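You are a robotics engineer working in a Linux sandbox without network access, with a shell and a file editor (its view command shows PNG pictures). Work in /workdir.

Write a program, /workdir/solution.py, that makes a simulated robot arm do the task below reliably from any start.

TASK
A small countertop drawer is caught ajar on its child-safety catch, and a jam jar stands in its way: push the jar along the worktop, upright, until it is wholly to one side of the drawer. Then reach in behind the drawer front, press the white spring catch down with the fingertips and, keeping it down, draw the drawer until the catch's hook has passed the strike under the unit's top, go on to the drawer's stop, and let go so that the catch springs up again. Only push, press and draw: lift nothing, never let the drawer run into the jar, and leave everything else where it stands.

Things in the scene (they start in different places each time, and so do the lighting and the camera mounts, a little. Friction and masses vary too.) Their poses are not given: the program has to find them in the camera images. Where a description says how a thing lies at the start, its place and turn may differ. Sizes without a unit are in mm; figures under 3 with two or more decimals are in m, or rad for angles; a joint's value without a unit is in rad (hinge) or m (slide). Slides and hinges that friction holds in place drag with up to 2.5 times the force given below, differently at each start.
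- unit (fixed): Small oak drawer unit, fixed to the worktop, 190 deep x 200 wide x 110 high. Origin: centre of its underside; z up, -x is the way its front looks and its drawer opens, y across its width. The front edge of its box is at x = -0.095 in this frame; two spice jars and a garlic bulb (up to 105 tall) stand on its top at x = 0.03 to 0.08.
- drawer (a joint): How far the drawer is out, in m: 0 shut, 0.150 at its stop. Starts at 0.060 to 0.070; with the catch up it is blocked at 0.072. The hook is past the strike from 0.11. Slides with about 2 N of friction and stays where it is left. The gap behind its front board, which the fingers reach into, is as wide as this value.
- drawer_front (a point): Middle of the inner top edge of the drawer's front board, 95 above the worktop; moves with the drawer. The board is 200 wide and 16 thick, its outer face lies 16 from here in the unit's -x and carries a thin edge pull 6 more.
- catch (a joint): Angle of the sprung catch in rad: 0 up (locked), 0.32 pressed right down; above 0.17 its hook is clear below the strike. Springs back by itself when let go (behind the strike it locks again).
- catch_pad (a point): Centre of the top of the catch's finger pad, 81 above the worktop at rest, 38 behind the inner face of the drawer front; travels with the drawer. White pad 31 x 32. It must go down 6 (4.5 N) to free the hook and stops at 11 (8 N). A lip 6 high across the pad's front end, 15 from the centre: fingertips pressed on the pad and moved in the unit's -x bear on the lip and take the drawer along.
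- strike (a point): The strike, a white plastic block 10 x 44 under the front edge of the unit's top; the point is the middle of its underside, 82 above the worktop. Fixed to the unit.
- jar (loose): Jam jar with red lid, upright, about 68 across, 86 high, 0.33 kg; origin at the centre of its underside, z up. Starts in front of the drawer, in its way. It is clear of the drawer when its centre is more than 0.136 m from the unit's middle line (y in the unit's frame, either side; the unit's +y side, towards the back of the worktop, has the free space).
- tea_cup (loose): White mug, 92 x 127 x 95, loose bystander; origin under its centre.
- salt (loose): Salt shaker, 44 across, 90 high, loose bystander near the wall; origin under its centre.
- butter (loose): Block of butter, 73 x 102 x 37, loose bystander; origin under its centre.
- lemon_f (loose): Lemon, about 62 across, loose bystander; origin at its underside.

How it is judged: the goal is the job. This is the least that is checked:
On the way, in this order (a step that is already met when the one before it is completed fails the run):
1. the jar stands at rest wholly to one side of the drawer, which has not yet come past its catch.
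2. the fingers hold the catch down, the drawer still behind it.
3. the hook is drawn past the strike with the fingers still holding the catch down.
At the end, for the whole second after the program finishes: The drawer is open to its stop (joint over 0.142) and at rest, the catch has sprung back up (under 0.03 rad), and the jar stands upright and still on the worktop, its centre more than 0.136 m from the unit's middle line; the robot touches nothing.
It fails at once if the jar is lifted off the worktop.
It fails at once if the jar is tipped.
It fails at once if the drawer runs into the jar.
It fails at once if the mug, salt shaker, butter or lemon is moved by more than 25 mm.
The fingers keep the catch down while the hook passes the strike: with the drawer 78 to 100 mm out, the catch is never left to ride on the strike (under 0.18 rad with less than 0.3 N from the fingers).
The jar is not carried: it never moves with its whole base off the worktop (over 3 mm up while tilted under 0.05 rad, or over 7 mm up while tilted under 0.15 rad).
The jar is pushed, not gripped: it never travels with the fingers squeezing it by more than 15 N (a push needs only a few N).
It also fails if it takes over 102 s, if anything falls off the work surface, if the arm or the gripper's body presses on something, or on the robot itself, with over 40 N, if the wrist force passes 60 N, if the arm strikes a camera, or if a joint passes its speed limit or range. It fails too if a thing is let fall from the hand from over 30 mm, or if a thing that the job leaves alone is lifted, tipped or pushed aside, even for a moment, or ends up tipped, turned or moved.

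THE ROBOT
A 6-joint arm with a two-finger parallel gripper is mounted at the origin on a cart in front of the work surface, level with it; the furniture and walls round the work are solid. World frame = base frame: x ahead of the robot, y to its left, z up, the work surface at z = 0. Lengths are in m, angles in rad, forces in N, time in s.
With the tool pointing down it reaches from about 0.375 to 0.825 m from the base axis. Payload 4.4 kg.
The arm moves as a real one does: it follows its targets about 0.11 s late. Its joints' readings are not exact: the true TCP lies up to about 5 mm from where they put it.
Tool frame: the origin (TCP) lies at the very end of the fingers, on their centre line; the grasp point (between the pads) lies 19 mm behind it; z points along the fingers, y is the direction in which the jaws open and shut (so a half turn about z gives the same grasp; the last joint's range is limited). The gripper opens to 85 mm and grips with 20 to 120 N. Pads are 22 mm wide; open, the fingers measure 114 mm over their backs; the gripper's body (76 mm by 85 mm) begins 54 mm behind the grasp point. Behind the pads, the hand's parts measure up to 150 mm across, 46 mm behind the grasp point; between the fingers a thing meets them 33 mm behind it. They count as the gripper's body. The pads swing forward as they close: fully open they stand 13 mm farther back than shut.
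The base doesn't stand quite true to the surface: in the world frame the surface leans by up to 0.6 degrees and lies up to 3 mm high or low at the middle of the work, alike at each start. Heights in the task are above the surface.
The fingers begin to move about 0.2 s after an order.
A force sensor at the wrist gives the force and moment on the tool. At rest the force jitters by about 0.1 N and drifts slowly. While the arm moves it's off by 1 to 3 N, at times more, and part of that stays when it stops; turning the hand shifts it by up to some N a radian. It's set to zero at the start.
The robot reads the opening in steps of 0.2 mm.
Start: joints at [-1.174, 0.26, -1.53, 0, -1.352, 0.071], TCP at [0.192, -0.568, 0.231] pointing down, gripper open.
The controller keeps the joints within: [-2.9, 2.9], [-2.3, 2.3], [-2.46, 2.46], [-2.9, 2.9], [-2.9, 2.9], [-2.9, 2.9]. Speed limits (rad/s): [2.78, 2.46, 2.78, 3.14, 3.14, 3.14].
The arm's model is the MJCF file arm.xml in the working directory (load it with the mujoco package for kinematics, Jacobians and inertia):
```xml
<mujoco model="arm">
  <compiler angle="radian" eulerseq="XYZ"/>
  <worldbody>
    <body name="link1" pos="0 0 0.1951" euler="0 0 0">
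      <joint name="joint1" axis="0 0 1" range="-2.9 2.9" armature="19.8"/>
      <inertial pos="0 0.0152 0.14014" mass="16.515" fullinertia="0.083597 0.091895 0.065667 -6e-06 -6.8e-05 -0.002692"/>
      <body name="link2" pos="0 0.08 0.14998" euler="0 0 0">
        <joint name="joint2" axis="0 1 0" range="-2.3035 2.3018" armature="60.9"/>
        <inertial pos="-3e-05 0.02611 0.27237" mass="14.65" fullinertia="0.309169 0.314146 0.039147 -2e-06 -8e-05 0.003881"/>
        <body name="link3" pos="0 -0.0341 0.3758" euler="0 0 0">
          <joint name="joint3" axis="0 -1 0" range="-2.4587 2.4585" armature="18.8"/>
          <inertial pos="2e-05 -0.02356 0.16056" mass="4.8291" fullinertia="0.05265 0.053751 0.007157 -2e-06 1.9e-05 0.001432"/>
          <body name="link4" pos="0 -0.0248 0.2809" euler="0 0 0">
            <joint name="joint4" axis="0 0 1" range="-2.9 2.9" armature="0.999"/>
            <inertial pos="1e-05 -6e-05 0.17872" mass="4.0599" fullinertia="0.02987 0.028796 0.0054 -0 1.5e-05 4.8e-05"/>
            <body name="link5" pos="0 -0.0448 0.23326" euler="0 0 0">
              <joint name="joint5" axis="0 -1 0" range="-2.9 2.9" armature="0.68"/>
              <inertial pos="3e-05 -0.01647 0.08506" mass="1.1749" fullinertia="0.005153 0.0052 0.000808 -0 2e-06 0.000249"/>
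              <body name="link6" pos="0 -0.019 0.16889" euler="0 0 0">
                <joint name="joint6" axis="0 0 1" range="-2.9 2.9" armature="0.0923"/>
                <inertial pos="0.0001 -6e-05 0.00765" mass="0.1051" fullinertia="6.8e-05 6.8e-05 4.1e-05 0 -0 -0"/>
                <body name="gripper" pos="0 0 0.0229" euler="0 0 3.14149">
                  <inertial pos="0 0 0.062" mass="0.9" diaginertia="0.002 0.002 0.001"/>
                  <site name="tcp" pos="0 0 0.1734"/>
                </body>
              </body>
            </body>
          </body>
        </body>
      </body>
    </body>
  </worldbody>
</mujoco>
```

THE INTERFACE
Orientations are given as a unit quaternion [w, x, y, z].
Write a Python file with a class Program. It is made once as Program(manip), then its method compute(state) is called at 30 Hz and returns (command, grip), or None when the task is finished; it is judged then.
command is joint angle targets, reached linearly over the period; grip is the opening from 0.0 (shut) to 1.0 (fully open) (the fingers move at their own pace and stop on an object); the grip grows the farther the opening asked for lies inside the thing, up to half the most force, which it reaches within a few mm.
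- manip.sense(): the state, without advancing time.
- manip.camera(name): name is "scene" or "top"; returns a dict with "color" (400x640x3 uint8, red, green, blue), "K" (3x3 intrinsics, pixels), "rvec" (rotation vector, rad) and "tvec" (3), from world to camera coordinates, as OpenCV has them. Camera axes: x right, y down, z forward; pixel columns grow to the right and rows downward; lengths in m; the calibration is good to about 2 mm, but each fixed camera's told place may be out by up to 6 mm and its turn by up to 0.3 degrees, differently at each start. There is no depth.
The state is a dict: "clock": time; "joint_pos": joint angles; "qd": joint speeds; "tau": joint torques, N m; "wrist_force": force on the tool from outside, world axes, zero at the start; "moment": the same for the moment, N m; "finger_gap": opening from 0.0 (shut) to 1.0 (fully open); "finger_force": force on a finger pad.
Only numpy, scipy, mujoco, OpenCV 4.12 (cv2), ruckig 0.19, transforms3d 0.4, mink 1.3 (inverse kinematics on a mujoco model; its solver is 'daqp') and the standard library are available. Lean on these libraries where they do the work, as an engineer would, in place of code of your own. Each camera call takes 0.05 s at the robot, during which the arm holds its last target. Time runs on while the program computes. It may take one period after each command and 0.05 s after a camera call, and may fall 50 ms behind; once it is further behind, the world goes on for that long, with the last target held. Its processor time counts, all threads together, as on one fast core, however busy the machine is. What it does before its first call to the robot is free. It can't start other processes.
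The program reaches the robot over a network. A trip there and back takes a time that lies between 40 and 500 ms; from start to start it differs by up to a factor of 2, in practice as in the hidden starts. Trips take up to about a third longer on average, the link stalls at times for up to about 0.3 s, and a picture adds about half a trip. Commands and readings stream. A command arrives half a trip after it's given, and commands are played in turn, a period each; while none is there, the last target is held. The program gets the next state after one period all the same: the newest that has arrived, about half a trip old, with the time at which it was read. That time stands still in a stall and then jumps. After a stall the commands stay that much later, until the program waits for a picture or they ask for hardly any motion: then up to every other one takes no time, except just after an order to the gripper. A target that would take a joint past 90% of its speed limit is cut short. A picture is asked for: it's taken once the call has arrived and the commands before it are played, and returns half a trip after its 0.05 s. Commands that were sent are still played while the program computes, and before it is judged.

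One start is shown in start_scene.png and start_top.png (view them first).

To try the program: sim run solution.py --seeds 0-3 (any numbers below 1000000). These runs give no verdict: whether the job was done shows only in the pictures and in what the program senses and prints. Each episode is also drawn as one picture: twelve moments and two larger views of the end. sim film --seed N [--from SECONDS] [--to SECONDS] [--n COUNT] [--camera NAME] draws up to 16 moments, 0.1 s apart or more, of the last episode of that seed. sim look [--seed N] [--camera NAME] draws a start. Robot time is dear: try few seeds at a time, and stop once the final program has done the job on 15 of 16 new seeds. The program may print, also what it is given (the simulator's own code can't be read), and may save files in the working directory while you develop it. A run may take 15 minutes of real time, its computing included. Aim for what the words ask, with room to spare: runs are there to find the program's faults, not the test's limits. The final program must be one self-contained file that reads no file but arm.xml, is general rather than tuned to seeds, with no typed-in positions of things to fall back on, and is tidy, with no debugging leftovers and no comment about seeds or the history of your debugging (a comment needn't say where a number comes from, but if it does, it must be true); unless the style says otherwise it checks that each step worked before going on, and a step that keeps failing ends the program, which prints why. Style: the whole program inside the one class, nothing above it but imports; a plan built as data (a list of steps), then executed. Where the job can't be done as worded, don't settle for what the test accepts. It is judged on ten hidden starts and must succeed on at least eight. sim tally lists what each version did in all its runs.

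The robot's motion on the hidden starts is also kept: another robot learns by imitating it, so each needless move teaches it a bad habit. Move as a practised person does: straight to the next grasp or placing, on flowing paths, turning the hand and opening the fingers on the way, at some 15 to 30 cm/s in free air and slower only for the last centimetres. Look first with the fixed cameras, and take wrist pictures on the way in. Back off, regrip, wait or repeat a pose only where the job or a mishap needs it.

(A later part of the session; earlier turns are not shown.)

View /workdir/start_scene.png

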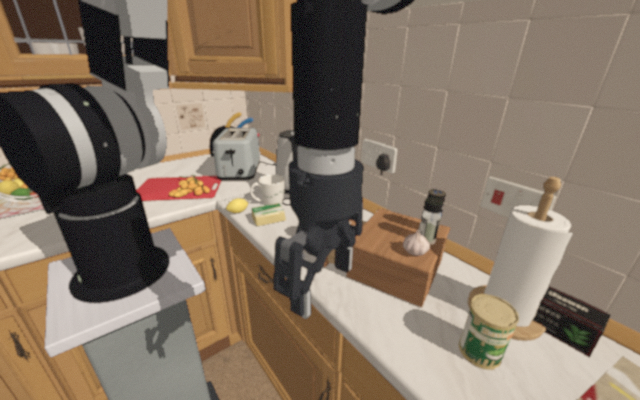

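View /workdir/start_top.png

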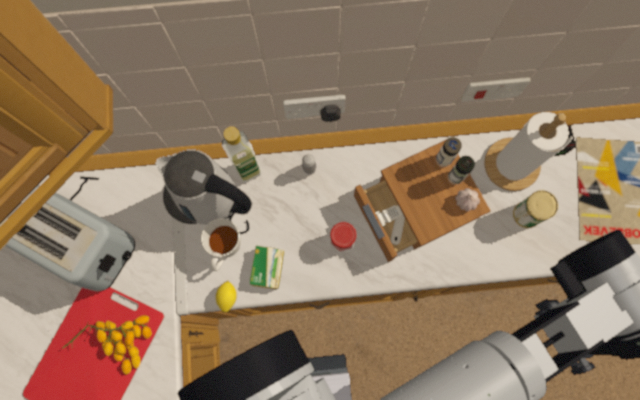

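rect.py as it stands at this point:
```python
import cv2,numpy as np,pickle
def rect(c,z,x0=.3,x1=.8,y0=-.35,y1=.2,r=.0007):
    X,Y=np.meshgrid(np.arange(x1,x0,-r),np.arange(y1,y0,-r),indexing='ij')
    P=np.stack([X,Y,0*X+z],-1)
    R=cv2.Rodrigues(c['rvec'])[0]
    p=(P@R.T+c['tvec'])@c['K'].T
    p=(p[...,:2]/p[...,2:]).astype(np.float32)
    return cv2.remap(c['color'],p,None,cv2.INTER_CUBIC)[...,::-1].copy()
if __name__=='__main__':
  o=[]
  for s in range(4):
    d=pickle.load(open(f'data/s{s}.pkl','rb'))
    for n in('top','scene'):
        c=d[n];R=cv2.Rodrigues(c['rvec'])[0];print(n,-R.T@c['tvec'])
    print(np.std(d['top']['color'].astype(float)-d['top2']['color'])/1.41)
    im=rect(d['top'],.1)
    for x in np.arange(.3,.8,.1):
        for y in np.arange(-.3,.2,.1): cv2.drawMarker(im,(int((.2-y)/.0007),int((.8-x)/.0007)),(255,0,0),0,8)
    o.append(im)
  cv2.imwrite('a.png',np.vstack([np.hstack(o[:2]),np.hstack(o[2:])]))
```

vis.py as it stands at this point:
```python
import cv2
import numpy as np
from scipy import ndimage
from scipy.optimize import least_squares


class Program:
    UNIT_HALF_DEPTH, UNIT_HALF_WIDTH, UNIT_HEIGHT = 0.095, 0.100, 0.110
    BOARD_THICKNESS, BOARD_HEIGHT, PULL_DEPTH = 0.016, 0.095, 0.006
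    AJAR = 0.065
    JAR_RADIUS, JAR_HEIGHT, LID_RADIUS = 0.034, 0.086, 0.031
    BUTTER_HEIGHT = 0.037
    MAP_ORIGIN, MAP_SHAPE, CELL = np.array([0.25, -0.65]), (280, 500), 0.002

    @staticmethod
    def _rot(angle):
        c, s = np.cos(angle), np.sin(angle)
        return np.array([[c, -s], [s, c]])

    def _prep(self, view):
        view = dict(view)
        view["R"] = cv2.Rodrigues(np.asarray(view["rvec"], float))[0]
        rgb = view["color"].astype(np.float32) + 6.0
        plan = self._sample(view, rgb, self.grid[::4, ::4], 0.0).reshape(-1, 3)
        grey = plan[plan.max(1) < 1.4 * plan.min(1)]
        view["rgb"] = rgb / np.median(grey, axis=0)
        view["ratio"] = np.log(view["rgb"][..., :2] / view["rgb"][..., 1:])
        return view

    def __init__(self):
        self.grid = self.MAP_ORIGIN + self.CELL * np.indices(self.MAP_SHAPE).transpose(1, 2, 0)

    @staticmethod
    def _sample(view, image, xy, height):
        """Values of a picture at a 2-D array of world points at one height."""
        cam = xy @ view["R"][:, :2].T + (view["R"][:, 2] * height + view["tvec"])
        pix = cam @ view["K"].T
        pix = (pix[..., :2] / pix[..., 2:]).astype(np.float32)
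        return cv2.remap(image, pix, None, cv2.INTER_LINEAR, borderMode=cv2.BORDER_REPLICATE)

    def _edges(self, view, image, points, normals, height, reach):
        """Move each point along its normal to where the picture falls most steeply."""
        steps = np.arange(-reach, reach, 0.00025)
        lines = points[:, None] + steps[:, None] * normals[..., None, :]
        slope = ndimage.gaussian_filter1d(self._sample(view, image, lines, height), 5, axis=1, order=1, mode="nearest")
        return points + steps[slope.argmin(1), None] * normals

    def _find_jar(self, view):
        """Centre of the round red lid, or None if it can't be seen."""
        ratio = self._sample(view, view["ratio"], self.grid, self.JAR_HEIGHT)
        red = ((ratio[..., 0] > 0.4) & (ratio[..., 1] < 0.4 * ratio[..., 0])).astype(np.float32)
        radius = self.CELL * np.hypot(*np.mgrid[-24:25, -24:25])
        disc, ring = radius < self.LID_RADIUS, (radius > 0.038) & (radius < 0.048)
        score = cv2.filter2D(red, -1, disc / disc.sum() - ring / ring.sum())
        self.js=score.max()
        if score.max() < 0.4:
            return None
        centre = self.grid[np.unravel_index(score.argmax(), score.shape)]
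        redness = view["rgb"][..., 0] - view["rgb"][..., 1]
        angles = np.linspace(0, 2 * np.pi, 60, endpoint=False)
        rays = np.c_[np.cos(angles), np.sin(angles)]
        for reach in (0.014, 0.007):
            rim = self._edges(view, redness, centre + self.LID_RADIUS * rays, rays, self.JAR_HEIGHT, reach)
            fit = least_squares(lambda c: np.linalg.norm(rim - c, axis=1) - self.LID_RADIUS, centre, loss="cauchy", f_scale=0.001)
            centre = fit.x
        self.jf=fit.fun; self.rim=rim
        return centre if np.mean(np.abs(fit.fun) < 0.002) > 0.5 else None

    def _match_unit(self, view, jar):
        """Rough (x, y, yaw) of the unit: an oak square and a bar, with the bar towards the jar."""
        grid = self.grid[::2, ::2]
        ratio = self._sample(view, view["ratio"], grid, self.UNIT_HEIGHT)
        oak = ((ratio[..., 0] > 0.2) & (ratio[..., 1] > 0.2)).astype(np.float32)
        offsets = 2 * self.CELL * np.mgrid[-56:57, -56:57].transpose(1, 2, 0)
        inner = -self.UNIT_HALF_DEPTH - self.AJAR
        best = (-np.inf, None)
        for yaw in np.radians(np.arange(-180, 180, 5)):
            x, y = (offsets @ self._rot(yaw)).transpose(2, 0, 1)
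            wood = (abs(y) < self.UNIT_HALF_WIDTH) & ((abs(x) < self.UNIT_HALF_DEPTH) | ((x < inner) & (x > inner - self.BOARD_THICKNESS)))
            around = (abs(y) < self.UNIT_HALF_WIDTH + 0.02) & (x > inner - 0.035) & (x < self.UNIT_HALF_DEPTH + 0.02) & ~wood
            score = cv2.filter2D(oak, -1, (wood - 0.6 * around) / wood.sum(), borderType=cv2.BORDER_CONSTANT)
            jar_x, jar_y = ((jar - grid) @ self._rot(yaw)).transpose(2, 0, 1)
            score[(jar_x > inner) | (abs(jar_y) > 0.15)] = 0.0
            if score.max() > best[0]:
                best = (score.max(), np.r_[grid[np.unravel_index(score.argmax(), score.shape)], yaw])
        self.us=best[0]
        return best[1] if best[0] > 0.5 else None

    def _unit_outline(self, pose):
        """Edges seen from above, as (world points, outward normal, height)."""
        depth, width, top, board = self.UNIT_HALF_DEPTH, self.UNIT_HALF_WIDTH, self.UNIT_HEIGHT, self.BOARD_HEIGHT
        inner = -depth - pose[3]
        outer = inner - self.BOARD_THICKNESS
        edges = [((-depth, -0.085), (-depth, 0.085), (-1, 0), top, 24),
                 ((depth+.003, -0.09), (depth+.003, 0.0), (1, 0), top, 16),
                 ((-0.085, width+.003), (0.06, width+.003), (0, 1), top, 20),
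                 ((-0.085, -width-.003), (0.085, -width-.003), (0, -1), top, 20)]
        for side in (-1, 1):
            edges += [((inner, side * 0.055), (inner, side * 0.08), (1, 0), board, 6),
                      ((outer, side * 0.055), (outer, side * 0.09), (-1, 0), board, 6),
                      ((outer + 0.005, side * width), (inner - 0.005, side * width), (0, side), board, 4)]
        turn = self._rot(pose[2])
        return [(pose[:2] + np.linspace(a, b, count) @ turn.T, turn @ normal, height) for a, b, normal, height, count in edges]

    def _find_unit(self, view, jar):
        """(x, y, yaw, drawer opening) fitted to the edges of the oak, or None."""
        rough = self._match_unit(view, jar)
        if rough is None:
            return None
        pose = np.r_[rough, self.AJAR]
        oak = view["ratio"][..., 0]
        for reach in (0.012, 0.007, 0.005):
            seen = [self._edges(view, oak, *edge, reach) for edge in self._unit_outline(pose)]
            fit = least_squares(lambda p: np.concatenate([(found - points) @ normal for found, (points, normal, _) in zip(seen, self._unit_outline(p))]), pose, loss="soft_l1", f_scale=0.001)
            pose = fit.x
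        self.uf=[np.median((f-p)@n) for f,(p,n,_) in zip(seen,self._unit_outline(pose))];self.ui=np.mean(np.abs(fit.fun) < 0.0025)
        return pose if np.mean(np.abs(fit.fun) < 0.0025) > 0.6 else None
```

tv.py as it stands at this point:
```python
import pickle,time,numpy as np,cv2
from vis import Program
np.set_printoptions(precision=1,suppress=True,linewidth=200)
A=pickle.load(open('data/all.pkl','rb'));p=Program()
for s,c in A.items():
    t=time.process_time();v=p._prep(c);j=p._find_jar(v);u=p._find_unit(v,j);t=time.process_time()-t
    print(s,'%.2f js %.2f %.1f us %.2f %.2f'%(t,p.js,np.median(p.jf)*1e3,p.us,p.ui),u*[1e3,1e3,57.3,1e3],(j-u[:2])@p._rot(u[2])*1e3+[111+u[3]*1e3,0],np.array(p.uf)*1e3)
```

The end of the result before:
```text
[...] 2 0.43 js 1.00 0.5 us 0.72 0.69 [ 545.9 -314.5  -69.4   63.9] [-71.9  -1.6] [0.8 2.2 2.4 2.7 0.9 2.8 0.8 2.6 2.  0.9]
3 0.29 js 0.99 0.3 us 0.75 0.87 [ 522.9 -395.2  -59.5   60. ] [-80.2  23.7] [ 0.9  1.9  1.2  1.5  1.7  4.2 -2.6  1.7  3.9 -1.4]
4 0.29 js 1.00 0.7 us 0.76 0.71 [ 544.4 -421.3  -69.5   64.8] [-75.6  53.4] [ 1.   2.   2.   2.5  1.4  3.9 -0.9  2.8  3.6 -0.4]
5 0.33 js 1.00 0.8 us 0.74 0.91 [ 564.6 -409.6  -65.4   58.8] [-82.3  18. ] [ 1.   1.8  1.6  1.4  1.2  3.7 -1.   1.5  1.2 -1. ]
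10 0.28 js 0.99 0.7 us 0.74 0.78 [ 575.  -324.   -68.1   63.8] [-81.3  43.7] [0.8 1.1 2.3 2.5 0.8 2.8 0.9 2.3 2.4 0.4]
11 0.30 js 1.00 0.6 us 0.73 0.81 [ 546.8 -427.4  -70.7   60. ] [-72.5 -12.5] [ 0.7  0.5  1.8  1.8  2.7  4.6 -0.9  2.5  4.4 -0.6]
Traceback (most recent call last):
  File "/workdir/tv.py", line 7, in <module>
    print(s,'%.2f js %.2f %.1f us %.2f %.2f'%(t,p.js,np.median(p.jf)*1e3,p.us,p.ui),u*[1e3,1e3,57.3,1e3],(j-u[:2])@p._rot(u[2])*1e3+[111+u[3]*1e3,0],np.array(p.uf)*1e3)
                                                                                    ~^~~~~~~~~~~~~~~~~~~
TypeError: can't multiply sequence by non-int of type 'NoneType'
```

```bash
cd /workdir; python - <<'E'
s=open('vis.py').read()
a=s.index("            edges += [((inner");b=s.index("        turn = self._rot(pose[2])")
s=s[:a]+"            edges += [((inner, side * 0.025), (inner, side * 0.08), (1, 0), board, 12)]\n"+s[b:]
s=s.replace("0.0025) > 0.6","0.0025) > 0.0")
open('vis.py','w').write(s)
E
python tv.py
cat > t2.py <<'E'
import pickle,time,numpy as np,cv2
from vis import Program
A=pickle.load(open('data/all.pkl','rb'));p=Program();o=[];o2=[];o3=[]
for s,c in A.items():
    v=p._prep(c);j=p._find_jar(v);u=p._find_unit(v,j)
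    g=np.stack(np.meshgrid(np.arange(-.04,.09,.00025),np.arange(.115,-.115,-.00025)),-1)
    o.append(p._sample(v,v['rgb'],(g+[-.095-u[3],0])@p._rot(u[2]).T+u[:2],.085))
    o2.append(p._sample(v,v['rgb'],(g+[-.095-.065,0])@p._rot(u[2]).T+u[:2],.11))
im=np.hstack([np.mean(o,0),np.mean(o2,0),o[0]])[...,::-1]*200
im=np.clip(im,0,255).astype(np.uint8).copy()
for k in range(3):
  for x in (-16,0,23,38,53,65): cv2.line(im,(k*520+160+4*x,330),(k*520+160+4*x,380),(255,0,0))
  cv2.line(im,(k*520,460),(k*520+40,460),(255,0,0))
cv2.imwrite('a.png',im)
E
python t2.py
```

View /workdir/a.png

```text
0 0.45 js 1.00 0.6 us 0.75 0.99 [ 503.1 -323.9  -71.4   63.7] [-68.2  34.7] [ 0.7  1.   2.   2.1 -0.2  0.5]
1 0.34 js 0.99 0.3 us 0.74 1.00 [ 535.  -285.4  -52.5   59.6] [-80.1  54. ] [ 0.3  0.5  1.   1.  -0.1 -0. ]
2 0.30 js 1.00 0.5 us 0.72 0.81 [ 545.7 -314.6  -69.6   62.2] [-73.7  -2.3] [ 0.9  2.4  2.4  2.5 -0.4  0.3]
3 0.33 js 0.99 0.3 us 0.75 1.00 [ 522.9 -395.2  -59.4   57.5] [-82.6  24.2] [ 0.9  1.9  1.3  1.5 -0.2  0.3]
4 0.28 js 1.00 0.7 us 0.76 0.92 [ 544.1 -421.6  -69.7   62.6] [-78.2  52.6] [ 1.1  2.   2.1  2.2 -0.3  0.2]
5 0.28 js 1.00 0.8 us 0.74 0.99 [ 564.5 -409.6  -65.4   57.4] [-83.8  17.9] [ 1.   1.7  1.6  1.5 -0.3  0.2]
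10 0.27 js 0.99 0.7 us 0.74 0.88 [ 575.1 -324.   -68.3   61.9] [-83.4  43. ] [ 0.7  1.3  2.1  2.5 -0.4  0.3]
11 0.30 js 1.00 0.6 us 0.73 0.97 [ 546.9 -427.4  -70.7   56.9] [-75.6 -12.5] [ 0.7  0.5  1.8  1.8 -0.3  0.3]
12 0.45 js 1.00 0.5 us 0.70 0.58 [ 541.2 -272.1  -69.6   62.7] [-31.1  33.1] [ 0.1  1.3  1.4  1.4 -0.9  0.7]
13 0.41 js 0.99 0.7 us 0.75 1.00 [ 551.4 -368.3  -65.9   57.2] [-74.2  36.3] [ 0.8  1.5  1.6  1.5 -0.1  0.3]
14 0.36 js 1.00 0.6 us 0.74 1.00 [ 560.9 -400.5  -53.9   62.8] [-75.4  49.3] [ 0.6  1.2  1.9  1.7 -0.  -0. ]
15 0.34 js 0.99 0.6 us 0.75 0.92 [ 555.4 -401.7  -70.3   62.6] [-82.8  46. ] [ 0.9  2.   2.3  2.2 -0.4  0.2]
16 0.28 js 1.00 0.8 us 0.72 0.72 [ 566.3 -331.2  -64.    61.8] [-84.5  60.8] [ 1.2  2.2  2.6  2.7 -0.2 -0.1]
17 0.38 js 0.99 0.5 us 0.69 0.64 [ 509.6 -351.   -65.5   71.2] [-16.8  12.9] [-0.3 -0.7  0.9  1.7  0.6 -0.4]
18 0.37 js 0.99 0.5 us 0.78 0.98 [ 520.6 -423.4  -69.5   66. ] [-71.5  38.2] [ 1.1  1.8  1.3  1.3 -0.3  0.2]
19 0.40 js 0.99 0.6 us 0.71 0.98 [ 542.6 -335.2  -70.    59.3] [-75.4  50.7] [ 0.8  1.5  2.   2.  -0.5  0.2]
20 0.41 js 0.99 0.8 us 0.72 0.89 [ 560.7 -416.9  -60.6   59.8] [-88.3 -10.1] [ 0.6  1.3  2.2  2.  -0.2  0.3]
21 0.41 js 1.00 0.7 us 0.70 0.59 [ 552.3 -315.4  -70.1   50.9] [-28.3  18.2] [ 0.7  0.8  2.9  1.2  0.4 -0.1]
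22 0.35 js 1.00 0.8 us 0.75 0.98 [ 555.3 -446.9  -58.2   60.7] [-69.2  57.3] [ 1.   2.2  1.7  1.5 -0.2  0.4]
23 0.33 js 1.00 0.8 us 0.75 0.90 [ 520.  -416.   -69.1   62.6] [-70.9  -0.9] [ 1.4  1.7  2.   1.8 -0.4  0.3]
24 0.32 js 0.99 0.7 us 0.75 0.79 [ 539.6 -415.7  -60.9   61.8] [-75.3  60.8] [ 0.8  2.3  2.5  2.5 -0.5  0.2]
25 0.43 js 0.98 0.7 us 0.74 0.99 [ 549.9 -382.5  -63.9   56. ] [-88.3  70.3] [ 0.8  1.2  1.7  2.  -0.5  0.4]
26 0.45 js 0.99 0.9 us 0.77 1.00 [ 555.7 -405.3  -57.    64.4] [-73.6  37.3] [ 0.8  1.   1.2  1.1 -0.2  0.2]
27 0.43 js 1.00 0.6 us 0.70 0.99 [ 546.8 -388.8  -64.8   65.8] [-68.6 -18.9] [ 0.8  1.7  1.7  1.9 -0.5  0.5]
28 0.39 js 1.00 0.4 us 0.69 0.72 [ 572.8 -367.7  -70.6   56.8] [-84.7  59.9] [ 0.9  1.8  2.5  3.2 -0.6  0.5]
29 0.29 js 0.99 0.5 us 0.69 0.62 [ 530.4 -353.9  -67.9   73.7] [-28.6   7.5] [-0.7 -1.   0.7  0.8  1.  -1.9]
30 0.30 js 1.00 1.0 us 0.77 0.96 [ 537.2 -331.1  -59.3   64.7] [-68.4   9.7] [ 1.   1.5  2.   1.8 -0.1  0. ]
31 0.43 js 1.00 0.6 us 0.71 0.85 [ 553.9 -407.8  -61.8   63.6] [-83.8 -14.7] [ 0.8  1.8  2.   2.7 -0.6  0.2]
32 0.41 js 1.00 0.8 us 0.78 0.93 [ 553.4 -272.6  -64.6   63.2] [-66.9  67.9] [ 0.9  1.7  2.2  2.  -0.3  0.1]
33 0.43 js 1.00 0.8 us 0.70 0.99 [ 514.  -413.1  -66.1   62.2] [-78.6  48.4] [ 0.7  2.   1.9  1.8 -0.3  0.2]
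34 0.42 js 0.99 0.5 us 0.73 0.94 [ 556.7 -412.5  -58.1   61.8] [-72.4  60.6] [ 0.8  1.8  2.2  2.1 -0.4  0.1]
35 0.42 js 0.98 0.7 us 0.70 0.54 [ 525.7 -405.3  -56.2   70.1] [-31.9   5.9] [-0.5 -0.2  0.6  0.7  0.  -0.2]
36 0.45 js 1.00 0.6 us 0.73 0.98 [ 536.3 -346.9  -63.3   64. ] [-75.5  28.3] [ 0.6  1.   1.9  1.8 -0.4  0.3]
37 0.48 js 1.00 0.6 us 0.76 0.95 [ 564.  -356.8  -57.3   59.5] [-79.6  69.2] [ 1.2  2.   2.3  2.2 -0.2  0.2]
38 0.45 js 1.00 0.5 us 0.77 0.92 [ 558.2 -323.8  -58.4   63.7] [-82.8  57.2] [ 0.3  0.8  2.2  2.4  0.5 -0.3]
39 0.44 js 1.00 0.8 us 0.74 0.99 [ 564.1 -302.7  -65.1   61.3] [-73.   -5.4] [ 0.5  0.7  2.   2.  -0.3  0.1]
40 0.42 js 1.00 0.5 us 0.74 0.80 [ 562.2 -390.8  -70.1   63.6] [-68.1  24. ] [ 0.7  1.3  2.2  2.7 -0.4  0.3]
41 0.47 js 0.98 0.5 us 0.75 0.96 [ 540.2 -351.1  -54.8   65.2] [-76.3  27.3] [ 0.9  1.6  1.7  2.  -0.1  0.3]
42 0.44 js 0.99 0.5 us 0.70 0.98 [ 557.7 -378.4  -57.2   57. ] [-73.9  49.5] [ 0.5  1.   1.6  1.7 -0.2  0.1]
43 0.42 js 1.00 0.6 us 0.72 0.89 [ 546.1 -414.8  -54.3   61.9] [-81.4  48.7] [ 0.5  1.9  2.3  2.2 -0.3  0.2]
44 0.40 js 1.00 1.1 us 0.68 0.77 [ 545.6 -454.7  -51.4   80.2] [-54.3  -2.3] [ 0.7  2.   2.2  2.3 -0.9  0.2]
45 0.44 js 1.00 0.5 us 0.76 1.00 [ 547.7 -413.5  -55.    60.7] [-73.3  52.9] [ 0.6  1.3  1.8  1.5 -0.4  0.3]
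46 0.44 js 1.00 0.5 us 0.73 0.65 [ 523.3 -418.5  -59.9   71.1] [-59.3  32. ] [ 0.2  0.   2.   1.9 -0.4  0.8]
47 0.40 js 1.00 0.5 us 0.72 0.97 [ 549.9 -454.2  -69.1   66.1] [-75.9  -1.1] [ 0.8  2.   1.7  1.8 -0.3  0.3]
48 0.30 js 1.00 0.5 us 0.69 0.95 [ 545.4 -347.5  -57.2   63. ] [-70.3  34.1] [ 1.   1.6  2.2  2.2 -0.3  0. ]
49 0.37 js 0.99 0.7 us 0.70 0.53 [ 514.1 -423.1  -60.7   75.8] [-30.1  42.2] [-0.5 -2.   1.7  2.2  0.3 -0.5]
50 0.41 js 1.00 0.5 us 0.74 0.97 [ 565.8 -321.7  -52.    58.2] [-79.  -13.1] [ 0.5  1.6  2.   2.  -0.3  0.4]
51 0.45 js 1.00 0.7 us 0.76 0.99 [ 577.2 -394.   -66.9   63.5] [-80.   53.3] [ 0.3  0.7  1.6  1.7 -0.1  0.2]
52 0.38 js 1.00 0.7 us 0.74 0.82 [ 572.9 -411.2  -71.1   61.1] [-69.5  17.8] [ 1.3  2.2  2.5  2.3 -0.2  0.5]
53 0.42 js 0.99 0.4 us 0.73 0.96 [ 545.9 -303.3  -52.6   57.1] [-78.4  53.9] [ 0.7  1.1  1.7  1.8 -0.3  0.3]
54 0.45 js 0.98 0.6 us 0.71 0.58 [ 523.4 -413.2  -59.2   70.9] [-27.7  44.1] [-0.7 -1.1  3.   1.1 -0.  -0.4]
55 0.43 js 1.00 0.6 us 0.69 0.57 [ 501.3 -375.6  -70.2   78.1] [-13.6  30.5] [ 0.4  2.   1.6  1.6 -0.7 -0.1]
56 0.41 js 1.00 0.8 us 0.68 0.58 [ 531.5 -319.3  -54.2   71.4] [-16.2  44.9] [ 0.4  0.5  1.4  0.8  1.5 -1.4]
57 0.45 js 1.00 0.5 us 0.69 0.99 [ 518.  -357.3  -64.5   60.8] [-84.1  18.4] [ 0.5  0.5  1.1  1.  -0.1  0.2]
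58 0.44 js 0.99 0.7 us 0.76 0.94 [ 533.3 -406.   -67.2   65.5] [-80.4   7.3] [ 0.6  1.1  2.3  1.7 -0.1  0.3]
59 0.40 js 1.00 0.6 us 0.72 0.87 [ 547.1 -444.6  -63.6   58.2] [-86.9 -17.8] [ 0.7  1.8  2.4  2.4 -0.2  0.2]
60 0.31 js 0.98 0.5 us 0.73 1.00 [ 539.  -334.4  -51.6   65. ] [-73.4  68.1] [ 0.6  1.1  2.   2.  -0.2  0.1]
61 0.34 js 1.00 0.7 us 0.73 0.67 [ 552.5 -429.   -56.6   76.5] [-52.9  73.1] [ 1.   1.6  2.1  2.3  0.2 -0.6]
62 0.32 js 1.00 0.8 us 0.74 0.93 [ 521.1 -425.8  -65.7   62.2] [-69.8  27.2] [ 0.7  1.4  2.   1.7 -0.2  0.3]
63 0.29 js 0.99 0.5 us 0.71 0.96 [ 520.7 -432.6  -61.1   59. ] [-86.4  13.7] [ 0.7  1.1  1.7  1.7 -0.1  0.1]
64 0.44 js 1.00 0.7 us 0.78 0.83 [ 512.5 -437.8  -64.9   65.1] [-80.7  69.3] [ 0.8  2.   2.2  2.5 -0.4  0.3]
65 0.45 js 1.00 1.2 us 0.74 0.96 [ 561.5 -337.4  -66.8   66.2] [-70.4   4.9] [ 0.5  1.3  1.9  1.4 -0.1  0.4]
66 0.41 js 1.00 0.5 us 0.73 0.99 [ 565.7 -314.6  -58.9   60.6] [-72.7 -10.7] [ 0.6  0.9  1.6  1.7 -0.2  0. ]
67 0.44 js 1.00 0.5 us 0.70 0.98 [ 564.5 -341.1  -65.5   61.6] [-79.1   9. ] [ 0.4  0.9  1.8  1.8 -0.3  0.3]
68 0.43 js 0.99 0.5 us 0.75 0.98 [ 551.2 -307.8  -58.7   65.3] [-70.2  -7.3] [ 0.8  1.2  1.8  1.8 -0.2  0.2]
69 0.41 js 0.98 0.7 us 0.73 0.98 [ 548.6 -304.5  -56.6   61.3] [-71.6  29.4] [ 0.7  1.3  2.   2.  -0.4  0.2]
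```

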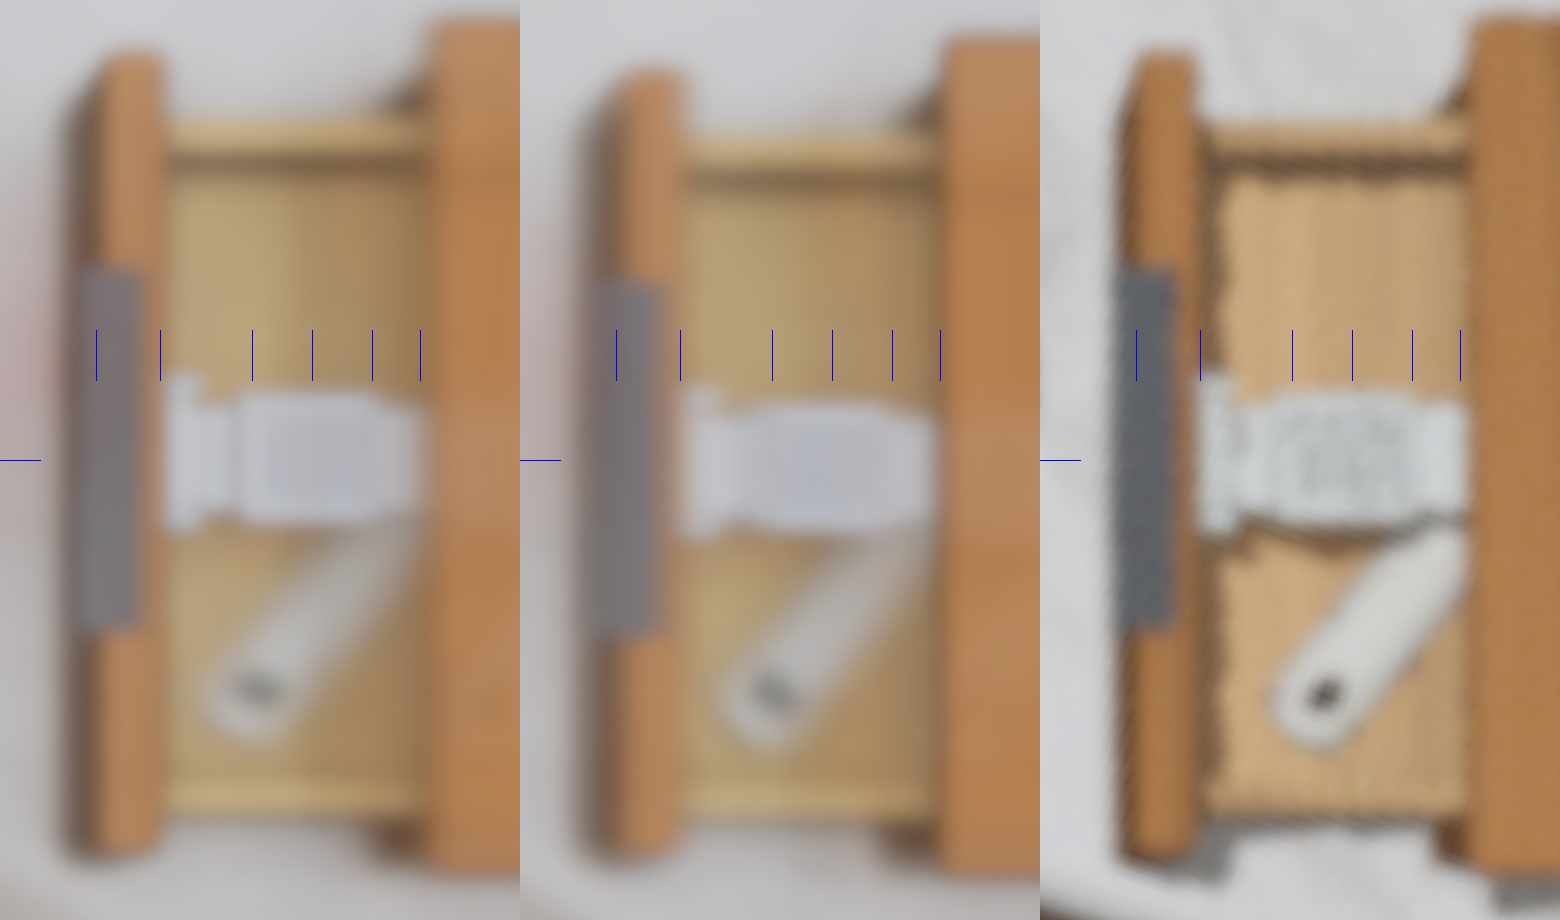

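```bash
cd /workdir; cat > solution.py <<'E'
import cv2
import mink
import mujoco
import numpy as np
from scipy import ndimage
from scipy.optimize import least_squares


class Program:
    """Push the jam jar aside, then press the child-safety catch and draw the drawer to its stop.

    Lengths are in m, angles in rad, forces in N. The hand always points down, so its pose is
    (x, y, z, yaw), with the jaws opening at right angles to the yaw direction.
    """

    # The things
    UNIT_HALF_DEPTH, UNIT_HALF_WIDTH, UNIT_HEIGHT = 0.095, 0.100, 0.110
    TOP_HALF_DEPTH, TOP_HALF_WIDTH = 0.097, 0.104   # the top overhangs the box a little
    BOARD_THICKNESS, BOARD_HEIGHT, PULL_DEPTH = 0.016, 0.095, 0.006
    AJAR, STOP = 0.065, 0.150
    LIP_OFFSET, PAD_HEIGHT = 0.023, 0.081           # the lip is measured from the board's inner face
    JAR_RADIUS, JAR_HEIGHT, LID_RADIUS, JAR_CLEAR = 0.034, 0.086, 0.0315, 0.136
    SALT_RADIUS, SALT_CAP_RADIUS, SALT_CAP_HEIGHT = 0.022, 0.017, 0.080
    BUTTER_HEIGHT = 0.037

    # The robot
    PERIOD = 1 / 30
    FULL_OPENING, FINGER_HALF_WIDTH = 0.085, 0.011
    FINGER_HALF_SPAN, KNUCKLE_HALF_SPAN, KNUCKLE_HEIGHT = 0.048, 0.065, 0.150   # while pushing

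    # The motion
    TRAVEL_SPEED, NEAR_SPEED, PUSH_SPEED, DRAW_SPEED, FEEL_SPEED = 0.28, 0.15, 0.08, 0.06, 0.008
    TURN_SPEED = 1.6
    TRAVEL_HEIGHT = 0.135
    PUSH_GAP, PUSH_HEIGHT, PUSH_RUN_UP, JAR_GOAL = 0.036, 0.047, 0.022, 0.160

    # The plan view of the worktop
    MAP_ORIGIN, MAP_SHAPE, CELL = (0.25, -0.65), (280, 500), 0.002
    EDGE_BLEED = 0.001                              # blur widens a coloured area by this much

    def __init__(self, manip):
        self.manip = manip
        self.grid = self.MAP_ORIGIN + self.CELL * np.indices(self.MAP_SHAPE).transpose(1, 2, 0)
        model = mujoco.MjModel.from_xml_path("arm.xml")
        self.commanded, self.sensed = mink.Configuration(model), mink.Configuration(model)
        self.task = mink.FrameTask("tcp", "site", position_cost=1.0, orientation_cost=0.3)
        self.limits = [mink.ConfigurationLimit(model, min_distance_from_limits=0.02)]
        self.state = self.pose = self.unit = self.opening = self.jar = None
        self.grip = 1.0
        self.hand_offset = np.zeros(2)              # where the arm puts a place, less where the camera does
        self.plan = [
            {"name": "look at the worktop", "action": self._survey, "tries": 3},
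            {"name": "push the jar aside", "action": self._push_jar, "tries": 3},
            {"name": "press the catch and draw the drawer", "action": self._open_drawer, "tries": 1},
        ]
        self.commands = self._execute()

    def compute(self, state):
        self.state = state
        return next(self.commands, None)

    def _execute(self):
        """Run the plan. An action yields commands and returns None, or else what went wrong."""
        self.commanded.update(np.array(self.state["joint_pos"]))
        self.pose = self._sensed_pose()
        for step in self.plan:
            for _ in range(step["tries"]):
                fault = yield from step["action"]()
                if fault is None:
                    break
                print(f"{step['name']}: {fault}")
            else:
                print(f"Giving up: could not {step['name']}.")
                return

    # ---------------------------------------------------------------- steps

    def _survey(self):
        view = self._look()
        self.jar = self._find_jar(view)
        fit = None if self.jar is None else self._find_unit(view)
        if fit is None:
            yield self._command()
            return "can't find the jar" if self.jar is None else "can't find the drawer unit"
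        self.unit, self.opening = fit[:3], fit[3]
        self.room_low, self.room_high = self._map_room(view)
        return None

    def _push_jar(self):
        """Push with the fingers a little apart, so that the jar seats itself between them."""
        track, headings = self._plan_push()
        ahead = self._direction(headings)
        hand = track - self._seat_distance() * ahead + self.hand_offset
        yaws = headings + self._nearest_yaw(headings[0], self.pose[3]) - headings[0]
        start, leave = hand[0] - self.PUSH_RUN_UP * ahead[0], hand[-1] - 0.015 * ahead[-1]
        self.grip = self.PUSH_GAP / self.FULL_OPENING
        yield from self._glide(
            [((*start, self.TRAVEL_HEIGHT, yaws[0]), self.TRAVEL_SPEED),
             ((*start, self.PUSH_HEIGHT, yaws[0]), self.NEAR_SPEED),
             *[((*xy, self.PUSH_HEIGHT, yaw), self.PUSH_SPEED) for xy, yaw in zip(hand, yaws)]])
        yield from self._glide(
            [((*leave, self.PUSH_HEIGHT + 0.005, yaws[-1]), self.PUSH_SPEED),
             ((*leave, self.TRAVEL_HEIGHT, yaws[-1]), self.TRAVEL_SPEED),
             (self._over_pad(self.UNIT_HEIGHT + 0.018), self.TRAVEL_SPEED)],
            shut_above=self.JAR_HEIGHT)
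        seen = self._find_jar(self._look())
        if seen is None:
            return "can't see the jar"
        self.jar = seen
        self.hand_offset = self.hand_offset + track[-1] - seen
        aside = self._to_unit(seen)[1]
        print("offset", self.hand_offset @ self._rot(self.unit[2]), "aside", aside)
        if aside < self.JAR_CLEAR + 0.006:
            return f"the jar is only {aside * 1000:.0f} mm from the middle line"
        return None

    def _open_drawer(self):
        self.hand_offset = np.clip(self.hand_offset, -0.012, 0.012)
        yield self._command()
        rest = np.array(self.state["wrist_force"])
        yield from self._glide(
            [(self._over_pad(self.UNIT_HEIGHT + 0.01), self.DRAW_SPEED),
             (self._over_pad(self.PAD_HEIGHT + 0.010), self.DRAW_SPEED),
             (self._over_pad(self.PAD_HEIGHT - 0.020), 0.004)],
            until=lambda: (self.state["wrist_force"] - rest)[2] > 12)
        for _ in range(25):
            yield self._command()
        self._look()
        out = np.r_[-self._direction(self.unit[2]), 0, 0]
        travel = self.STOP - self.opening
        yield from self._glide(
            [(self.pose + (travel - 0.005) * out, 0.04), (self.pose + (travel + 0.03) * out, 0.004)],
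            until=lambda: (rest - self.state["wrist_force"]) @ out[:3] > 15)
        for _ in range(25):
            yield self._command()
        self._look()
        yield from self._glide([(self.pose - 0.003 * out + [0, 0, 0.01, 0], 0.04), (self.pose - 0.003 * out + [0, 0, 0.07, 0], 0.15)])
        self._look()
        return None

    # ---------------------------------------------------------------- geometry

    @staticmethod
    def _rot(angle):
        return np.array([[np.cos(angle), -np.sin(angle)], [np.sin(angle), np.cos(angle)]])

    @staticmethod
    def _direction(angle):
        return np.stack([np.cos(angle), np.sin(angle)], axis=-1)

    @staticmethod
    def _nearest_yaw(yaw, present):
        """The same stance of the jaws, within a quarter turn of the present one."""
        return yaw + np.pi * np.round((present - yaw) / np.pi)

    def _to_unit(self, xy):
        return (xy - self.unit[:2]) @ self._rot(self.unit[2])

    def _from_unit(self, xy):
        return self.unit[:2] + xy @ self._rot(self.unit[2]).T

    def _seat_distance(self):
        """From the TCP to the centre of a jar that rests against both fingers."""
        return self.FINGER_HALF_WIDTH + np.sqrt(self.JAR_RADIUS ** 2 - (self.PUSH_GAP / 2) ** 2)

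    def _over_pad(self, height):
        """Hand pose midway between the catch's lip and the front edge of the unit's top."""
        lip = -self.UNIT_HALF_DEPTH - self.opening + self.LIP_OFFSET
        xy = self._from_unit(np.array([(lip - self.TOP_HALF_DEPTH) / 2, 0.0])) + self.hand_offset
        return np.r_[xy, height, self._nearest_yaw(self.unit[2], self.pose[3] - 0.6)]

    def _distance_to_unit(self, xy):
        """Distance in plan to the unit with its drawer as it stands; negative inside."""
        front = -self.UNIT_HALF_DEPTH - self.opening - self.BOARD_THICKNESS - self.PULL_DEPTH / 2
        centre, half = (front + self.UNIT_HALF_DEPTH) / 2, (self.UNIT_HALF_DEPTH - front) / 2
        beyond = np.abs(self._to_unit(xy) - (centre, 0.0)) - (half, self.UNIT_HALF_WIDTH)
        return np.linalg.norm(np.maximum(beyond, 0.0), axis=-1) + np.minimum(beyond.max(-1), 0.0)

    def _plan_push(self):
        """The gentle arc with the most room for jar and hand, as (jar centres, headings)."""
        x0, y0 = self._to_unit(self.jar)
        slants = np.radians(np.arange(-24, 52, 4))
        first, last = (a.reshape(-1, 1) for a in np.meshgrid(slants, slants))
        share = np.linspace(0.0, 1.0, 25)
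        slant = first + (last - first) * share
        y = y0 + (self.JAR_GOAL - y0) * share
        x = x0 + (np.cumsum(np.tan(slant), axis=1) - np.tan(first)) * (y[1] - y[0])
        track = self._from_unit(np.stack(np.broadcast_arrays(x, y), axis=-1))
        headings = self.unit[2] + np.pi / 2 - slant
        behind = self._seat_distance() + self.PUSH_RUN_UP * (share == 0.0)
        hand = track - behind[:, None] * self._direction(headings)
        across = self._direction(headings + np.pi / 2)
        gaps = [self._distance_to_unit(track) - self.JAR_RADIUS,
                self._lookup(self.room_low, track) - self.JAR_RADIUS]
        for side in (-across, across):
            gaps += [self._distance_to_unit(hand + self.FINGER_HALF_SPAN * side),
                     self._lookup(self.room_high, hand + (self.KNUCKLE_HALF_SPAN - 0.02) * side) - 0.02]
        gaps = np.min(gaps, axis=-1)
        detour = (first ** 2 + last ** 2 + (last - first) ** 2).ravel()
        best = np.argmin(np.exp(-gaps / 0.008).sum(0) + 0.1 * detour)
        self.dbg = gaps[:, best], first[best], last[best]
        return track[best], headings[best]

    # ---------------------------------------------------------------- motion

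    def _command(self):
        return self.commanded.q.copy(), self.grip

    def _sensed_pose(self):
        self.sensed.update(np.array(self.state["joint_pos"]))
        frame = self.sensed.get_transform_frame_to_world("tcp", "site").as_matrix()
        return np.r_[frame[:3, 3], np.arctan2(frame[1, 0], frame[0, 0])]

    def _aim(self, pose):
        """Solve for the joints at a pose next to the last one. Any tilt of the hand is eased out."""
        down = mink.SO3.from_z_radians(pose[3]) @ mink.SO3.from_x_radians(np.pi)
        fingers = self.commanded.get_transform_frame_to_world("tcp", "site").as_matrix()[:3, 2]
        tilt = mink.SO3.exp(0.9 * np.cross((0.0, 0.0, -1.0), fingers))
        self.task.set_target(mink.SE3.from_rotation_and_translation(tilt @ down, pose[:3]))
        for _ in range(2):
            velocity = mink.solve_ik(self.commanded, [self.task], self.PERIOD, "daqp", 1e-8, limits=self.limits)
            self.commanded.integrate_inplace(velocity, self.PERIOD)
        self.pose = pose

    def _glide(self, legs, until=None, shut_above=np.inf):
        """Follow legs of (pose, speed) in one motion with rounded corners; True if `until` ended it."""
        poses = np.array([self.pose] + [pose for pose, _ in legs])
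        moves = np.diff(poses, axis=0)
        spans = np.maximum(np.linalg.norm(moves[:, :3], axis=1) / [speed for _, speed in legs],
                           np.abs(moves[:, 3]) / self.TURN_SPEED)
        times = np.r_[0.0, np.cumsum(spans)]
        window = np.hanning(15)[1:-1]
        ticks = self.PERIOD * np.arange(2 - len(window), np.ceil(times[-1] / self.PERIOD) + len(window))
        path = [np.convolve(np.interp(ticks, times, axis), window / window.sum(), "valid") for axis in poses.T]
        for pose in np.transpose(path):
            if until is not None and until():
                return True
            if pose[2] > shut_above:
                self.grip = 0.0
            self._aim(pose)
            yield self._command()
        return False

    # ---------------------------------------------------------------- vision

    def _look(self):
        """A top picture, balanced to the worktop, with log(R/G) and log(G/B), which shadows hardly change."""
        view = dict(self.manip.camera("top"))
        view["R"] = cv2.Rodrigues(np.asarray(view["rvec"], float))[0]
        rgb = view["color"].astype(np.float32) + 6.0
        samples = self._sample(view, rgb, self.grid[::4, ::4], 0.0).reshape(-1, 3)
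        view["rgb"] = rgb / np.median(samples[samples.max(1) < 1.4 * samples.min(1)], axis=0)
        view["ratio"] = np.log(view["rgb"][..., :2] / view["rgb"][..., 1:])
        return view

    @staticmethod
    def _sample(view, image, xy, height):
        """Values of a picture at a 2-D array of world points, all at one height."""
        pixels = (xy @ view["R"][:, :2].T + (view["R"][:, 2] * height + view["tvec"])) @ view["K"].T
        pixels = (pixels[..., :2] / pixels[..., 2:]).astype(np.float32)
        return cv2.remap(image, pixels, None, cv2.INTER_LINEAR, borderMode=cv2.BORDER_REPLICATE)

    def _lookup(self, plan_view, xy):
        cells = np.moveaxis((xy - self.MAP_ORIGIN) / self.CELL, -1, 0)
        return ndimage.map_coordinates(plan_view, cells, order=1, mode="nearest")

    def _edges(self, view, image, points, normals, height, reach):
        """Move each point along its normal to where the picture falls most steeply."""
        steps = np.arange(-reach, reach, 0.00025)
        profiles = self._sample(view, image, points[:, None] + steps[:, None] * normals[..., None, :], height)
        slope = ndimage.gaussian_filter1d(profiles, 5, axis=1, order=1, mode="nearest")
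        return points + steps[slope.argmin(1), None] * normals

    def _find_jar(self, view):
        """Centre of the round red lid, or None."""
        ratio = self._sample(view, view["ratio"], self.grid, self.JAR_HEIGHT)
        red = ((ratio[..., 0] > 0.4) & (ratio[..., 1] < 0.4 * ratio[..., 0])).astype(np.float32)
        radius = self.CELL * np.hypot(*np.mgrid[-24:25, -24:25])
        disc, ring = radius < self.LID_RADIUS, (radius > 0.038) & (radius < 0.048)
        score = cv2.filter2D(red, -1, disc / disc.sum() - ring / ring.sum())
        if score.max() < 0.4:
            return None
        centre = self.grid[np.unravel_index(score.argmax(), score.shape)]
        redness = view["rgb"][..., 0] - view["rgb"][..., 1]
        rays = self._direction(np.radians(np.arange(0, 360, 6)))
        for reach in (0.014, 0.007):
            rim = self._edges(view, redness, centre + self.LID_RADIUS * rays, rays, self.JAR_HEIGHT, reach)
            fit = least_squares(lambda c: np.linalg.norm(rim - c, axis=1) - self.LID_RADIUS,
                                centre, loss="cauchy", f_scale=0.001)
            centre = fit.x
        return centre if np.mean(np.abs(fit.fun) < 0.002) > 0.5 else None

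    def _match_unit(self, view):
        """Rough (x, y, yaw) of the unit: a wooden oblong with its drawer end towards the jar. Or None."""
        grid = self.grid[::2, ::2]
        wood = (self._sample(view, view["ratio"], grid, self.UNIT_HEIGHT)[..., 1] > 0.25).astype(np.float32)
        offsets = 2 * self.CELL * np.mgrid[-58:59, -58:59].transpose(1, 2, 0)
        front = -self.UNIT_HALF_DEPTH - self.AJAR - self.BOARD_THICKNESS
        best_score, best = 0.4, None
        for yaw in np.radians(np.arange(-180, 0, 4)):   # its +y side looks away from the robot
            x, y = (offsets @ self._rot(yaw)).transpose(2, 0, 1)
            beyond = np.max([np.abs(y) - self.TOP_HALF_WIDTH, front - x, x - self.TOP_HALF_DEPTH], axis=0)
            inside, around = beyond < 0.0, (beyond > 0.0) & (beyond < 0.02)
            score = cv2.filter2D(wood, -1, inside / inside.sum() - around / around.sum())
            jar_x, jar_y = ((self.jar - grid) @ self._rot(yaw)).transpose(2, 0, 1)
            score[(jar_x > front) | (np.abs(jar_y) > self.JAR_CLEAR)] = 0.0
            if score.max() > best_score:
                best_score, best = score.max(), np.r_[grid[np.unravel_index(score.argmax(), score.shape)], yaw]
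        return best

    def _unit_outline(self, fit):
        """The edges of the top and the board's inner edge, as (world points, outward normal, height)."""
        depth, width = self.TOP_HALF_DEPTH + self.EDGE_BLEED, self.TOP_HALF_WIDTH + self.EDGE_BLEED
        inner = -self.UNIT_HALF_DEPTH - fit[3] + self.EDGE_BLEED
        edges = [((-depth, -0.085), (-depth, 0.085), 24, (-1, 0), self.UNIT_HEIGHT),
                 ((depth, -0.09), (depth, 0.0), 16, (1, 0), self.UNIT_HEIGHT),
                 ((-0.085, width), (0.06, width), 20, (0, 1), self.UNIT_HEIGHT),
                 ((-0.085, -width), (0.085, -width), 20, (0, -1), self.UNIT_HEIGHT),
                 ((inner, 0.025), (inner, 0.08), 12, (1, 0), self.BOARD_HEIGHT),
                 ((inner, -0.025), (inner, -0.08), 12, (1, 0), self.BOARD_HEIGHT)]
        turn = self._rot(fit[2])
        return [(fit[:2] + np.linspace(a, b, count) @ turn.T, turn @ normal, height)
                for a, b, count, normal, height in edges]

    def _find_unit(self, view):
        """(x, y, yaw, drawer opening) fitted to the edges of the oak, or None."""
        def misfit(guess, seen):
            return np.concatenate([(found - points) @ normal
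                                   for found, (points, normal, _) in zip(seen, self._unit_outline(guess))])

        rough = self._match_unit(view)
        if rough is None:
            return None
        guess = np.r_[rough, self.AJAR]
        oak = view["ratio"][..., 0].copy()
        for reach in (0.014, 0.008, 0.005):
            seen = [self._edges(view, oak, *edge, reach) for edge in self._unit_outline(guess)]
            fit = least_squares(misfit, guess, args=(seen,), loss="soft_l1", f_scale=0.001)
            guess = fit.x
        self.ui = np.mean(np.abs(fit.fun) < 0.002)
        return guess if np.mean(np.abs(fit.fun) < 0.002) > 0.75 else None

    def _find_salt(self, view, bare):
        """The small round outline that is most complete among the `bare` cells of the plan view."""
        shade = np.log(self._sample(view, view["rgb"].mean(2), self.grid, self.SALT_CAP_HEIGHT))
        slope = np.stack(np.gradient(ndimage.gaussian_filter(shade, 0.8)), axis=-1)
        slope /= np.linalg.norm(slope, axis=-1, keepdims=True) + 0.015
        score = np.zeros(self.MAP_SHAPE)
        for ray in self._direction(np.radians(np.arange(0, 360, 15))):
            shift = np.round(-ray * self.SALT_CAP_RADIUS / self.CELL).astype(int)
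            score += np.roll((slope @ ray) ** 2 - (slope @ (ray[1], -ray[0])) ** 2, shift, axis=(0, 1))
        score[~bare] = 0.0
        self.ss = score.max()
        return self.grid[np.unravel_index(score.argmax(), score.shape)]

    def _map_room(self, view):
        """Plan views of the distance to other things: on the worktop, and at the height of the knuckles."""
        def distance(taken):
            return self.CELL * ndimage.distance_transform_edt(~taken)

        ratio = cv2.blur(self._sample(view, view["ratio"], self.grid, self.BUTTER_HEIGHT), (2, 2))
        brightness = view["rgb"].max(2)
        green = ratio[..., 0] < -0.2
        wrapper = (distance(green) < 0.016) & (ratio[..., 1] > 0.08)    # the butter's pale rim
        dark = self._sample(view, brightness, self.grid, self.BUTTER_HEIGHT) < 0.3
        from_unit = self._distance_to_unit(self.grid)
        from_jar = np.linalg.norm(self.grid - self.jar, axis=-1) - self.JAR_RADIUS
        elsewhere = (from_unit > 0.025) & (from_jar > 0.012)
        low = distance((green | wrapper | dark | (ratio.max(2) > 0.3)) & elsewhere)
        salt = self._find_salt(view, np.min([low, from_unit, from_jar], axis=0) > self.SALT_RADIUS)
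        low = np.minimum(low, np.linalg.norm(self.grid - salt, axis=-1) - self.SALT_RADIUS)
        bulky = ndimage.binary_opening(self._sample(view, brightness, self.grid, self.KNUCKLE_HEIGHT) < 0.3,
                                       iterations=4)
        return low, distance(bulky & elsewhere)
E
cat > tv.py <<'E'
import pickle,time,numpy as np,cv2
from solution import Program
from rect import rect
np.set_printoptions(precision=0,suppress=True,linewidth=200)
A=pickle.load(open('data/all.pkl','rb'))
class M:
    def camera(s,n): return c
o=[]
for s,c in A.items():
    p=Program(M());t=time.process_time();list(p._survey());tr,h=p._plan_push();t=time.process_time()-t
    print(s,'%.2f %.2f salt %.1f q %.1f'%(t,p.ui,p.ss,p.opening*1e3),p._to_unit(p.jar)*1e3+[111+p.opening*1e3,0],p.dbg[0]*1e3,np.degrees(p.dbg[1:]).ravel())
    r=.0016;im=rect(c,.04,.32,.74,-.27,.15,r);px=lambda a:(int((.15-a[1])/r),int((.74-a[0])/r))
    for g in p.grid[(p.room_low>0)&(p.room_low<.0025)]: cv2.circle(im,px(g),0,(255,0,255))
    for a in tr[::6]: cv2.circle(im,px(a),int(.034/r),(255,0,0))
    for i,b in((0,.062),(-1,.04)):
        a=tr[i]-b*p._direction(h[i]);d=.05*p._direction(h[i]+1.57);cv2.line(im,px(a-d),px(a+d),(0,255,255),2)
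    cv2.putText(im,str(s),(2,14),0,.5,(255,255,255));o.append((p.dbg[0].min() if s not in(20,23,25,11) else -1,im))
o=[i for _,i in sorted(o,key=lambda a:a[0])]
cv2.imwrite('a.png',np.vstack([np.hstack(o[i:i+6]) for i in range(0,24,6)]))
E
python tv.py
```

View /workdir/a.png

```text
0 0.46 0.98 salt 13.3 q 66.5 [-67.  34.] [ 30.  44.  16. 112. 112.  39.] [0. 0.]
1 0.43 1.00 salt 12.4 q 62.6 [-79.  53.] [ 26.  14.  16. 105. 110.  40.] [ 8. 32.]
2 0.43 0.97 salt 11.9 q 65.5 [-73.  -3.] [ 33.  30.  19. 101. 115.  19.] [ 4. -4.]
3 0.45 1.00 salt 12.6 q 60.6 [-82.  23.] [ 45.  49.  31. 170. 127. 115.] [0. 0.]
4 0.50 0.95 salt 12.5 q 65.7 [-78.  52.] [ 41.  89.  27. 149. 123. 116.] [0. 0.]
5 0.46 0.97 salt 12.8 q 60.4 [-83.  17.] [ 46.  81.  32. 146. 128. 104.] [0. 0.]
10 0.46 0.99 salt 12.3 q 64.8 [-83.  42.] [ 46.  40.  32. 148. 128. 224.] [0. 0.]
11 0.46 0.94 salt 13.2 q 59.5 [-75. -14.] [ 38.  77.  24. 141. 120. 129.] [0. 0.]
12 0.45 1.00 salt 12.9 q 63.2 [-82.  40.] [ 38.  44.  23. 104. 118.  22.] [12. -8.]
13 0.45 1.00 salt 12.5 q 60.1 [-73.  35.] [ 36.  93.  22. 473. 118. 538.] [0. 0.]
Traceback (most recent call last):
  File "/workdir/tv.py", line 10, in <module>
    p=Program(M());t=time.process_time();list(p._survey());tr,h=p._plan_push();t=time.process_time()-t
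                                                                ~~~~~~~~~~~~^^
  File "/workdir/solution.py", line 181, in _plan_push
    x0, y0 = self._to_unit(self.jar)
             ~~~~~~~~~~~~~^^^^^^^^^^
  File "/workdir/solution.py", line 157, in _to_unit
    return (xy - self.unit[:2]) @ self._rot(self.unit[2])
                 ~~~~~~~~~^^^^
TypeError: 'NoneType' object is not subscriptable
```

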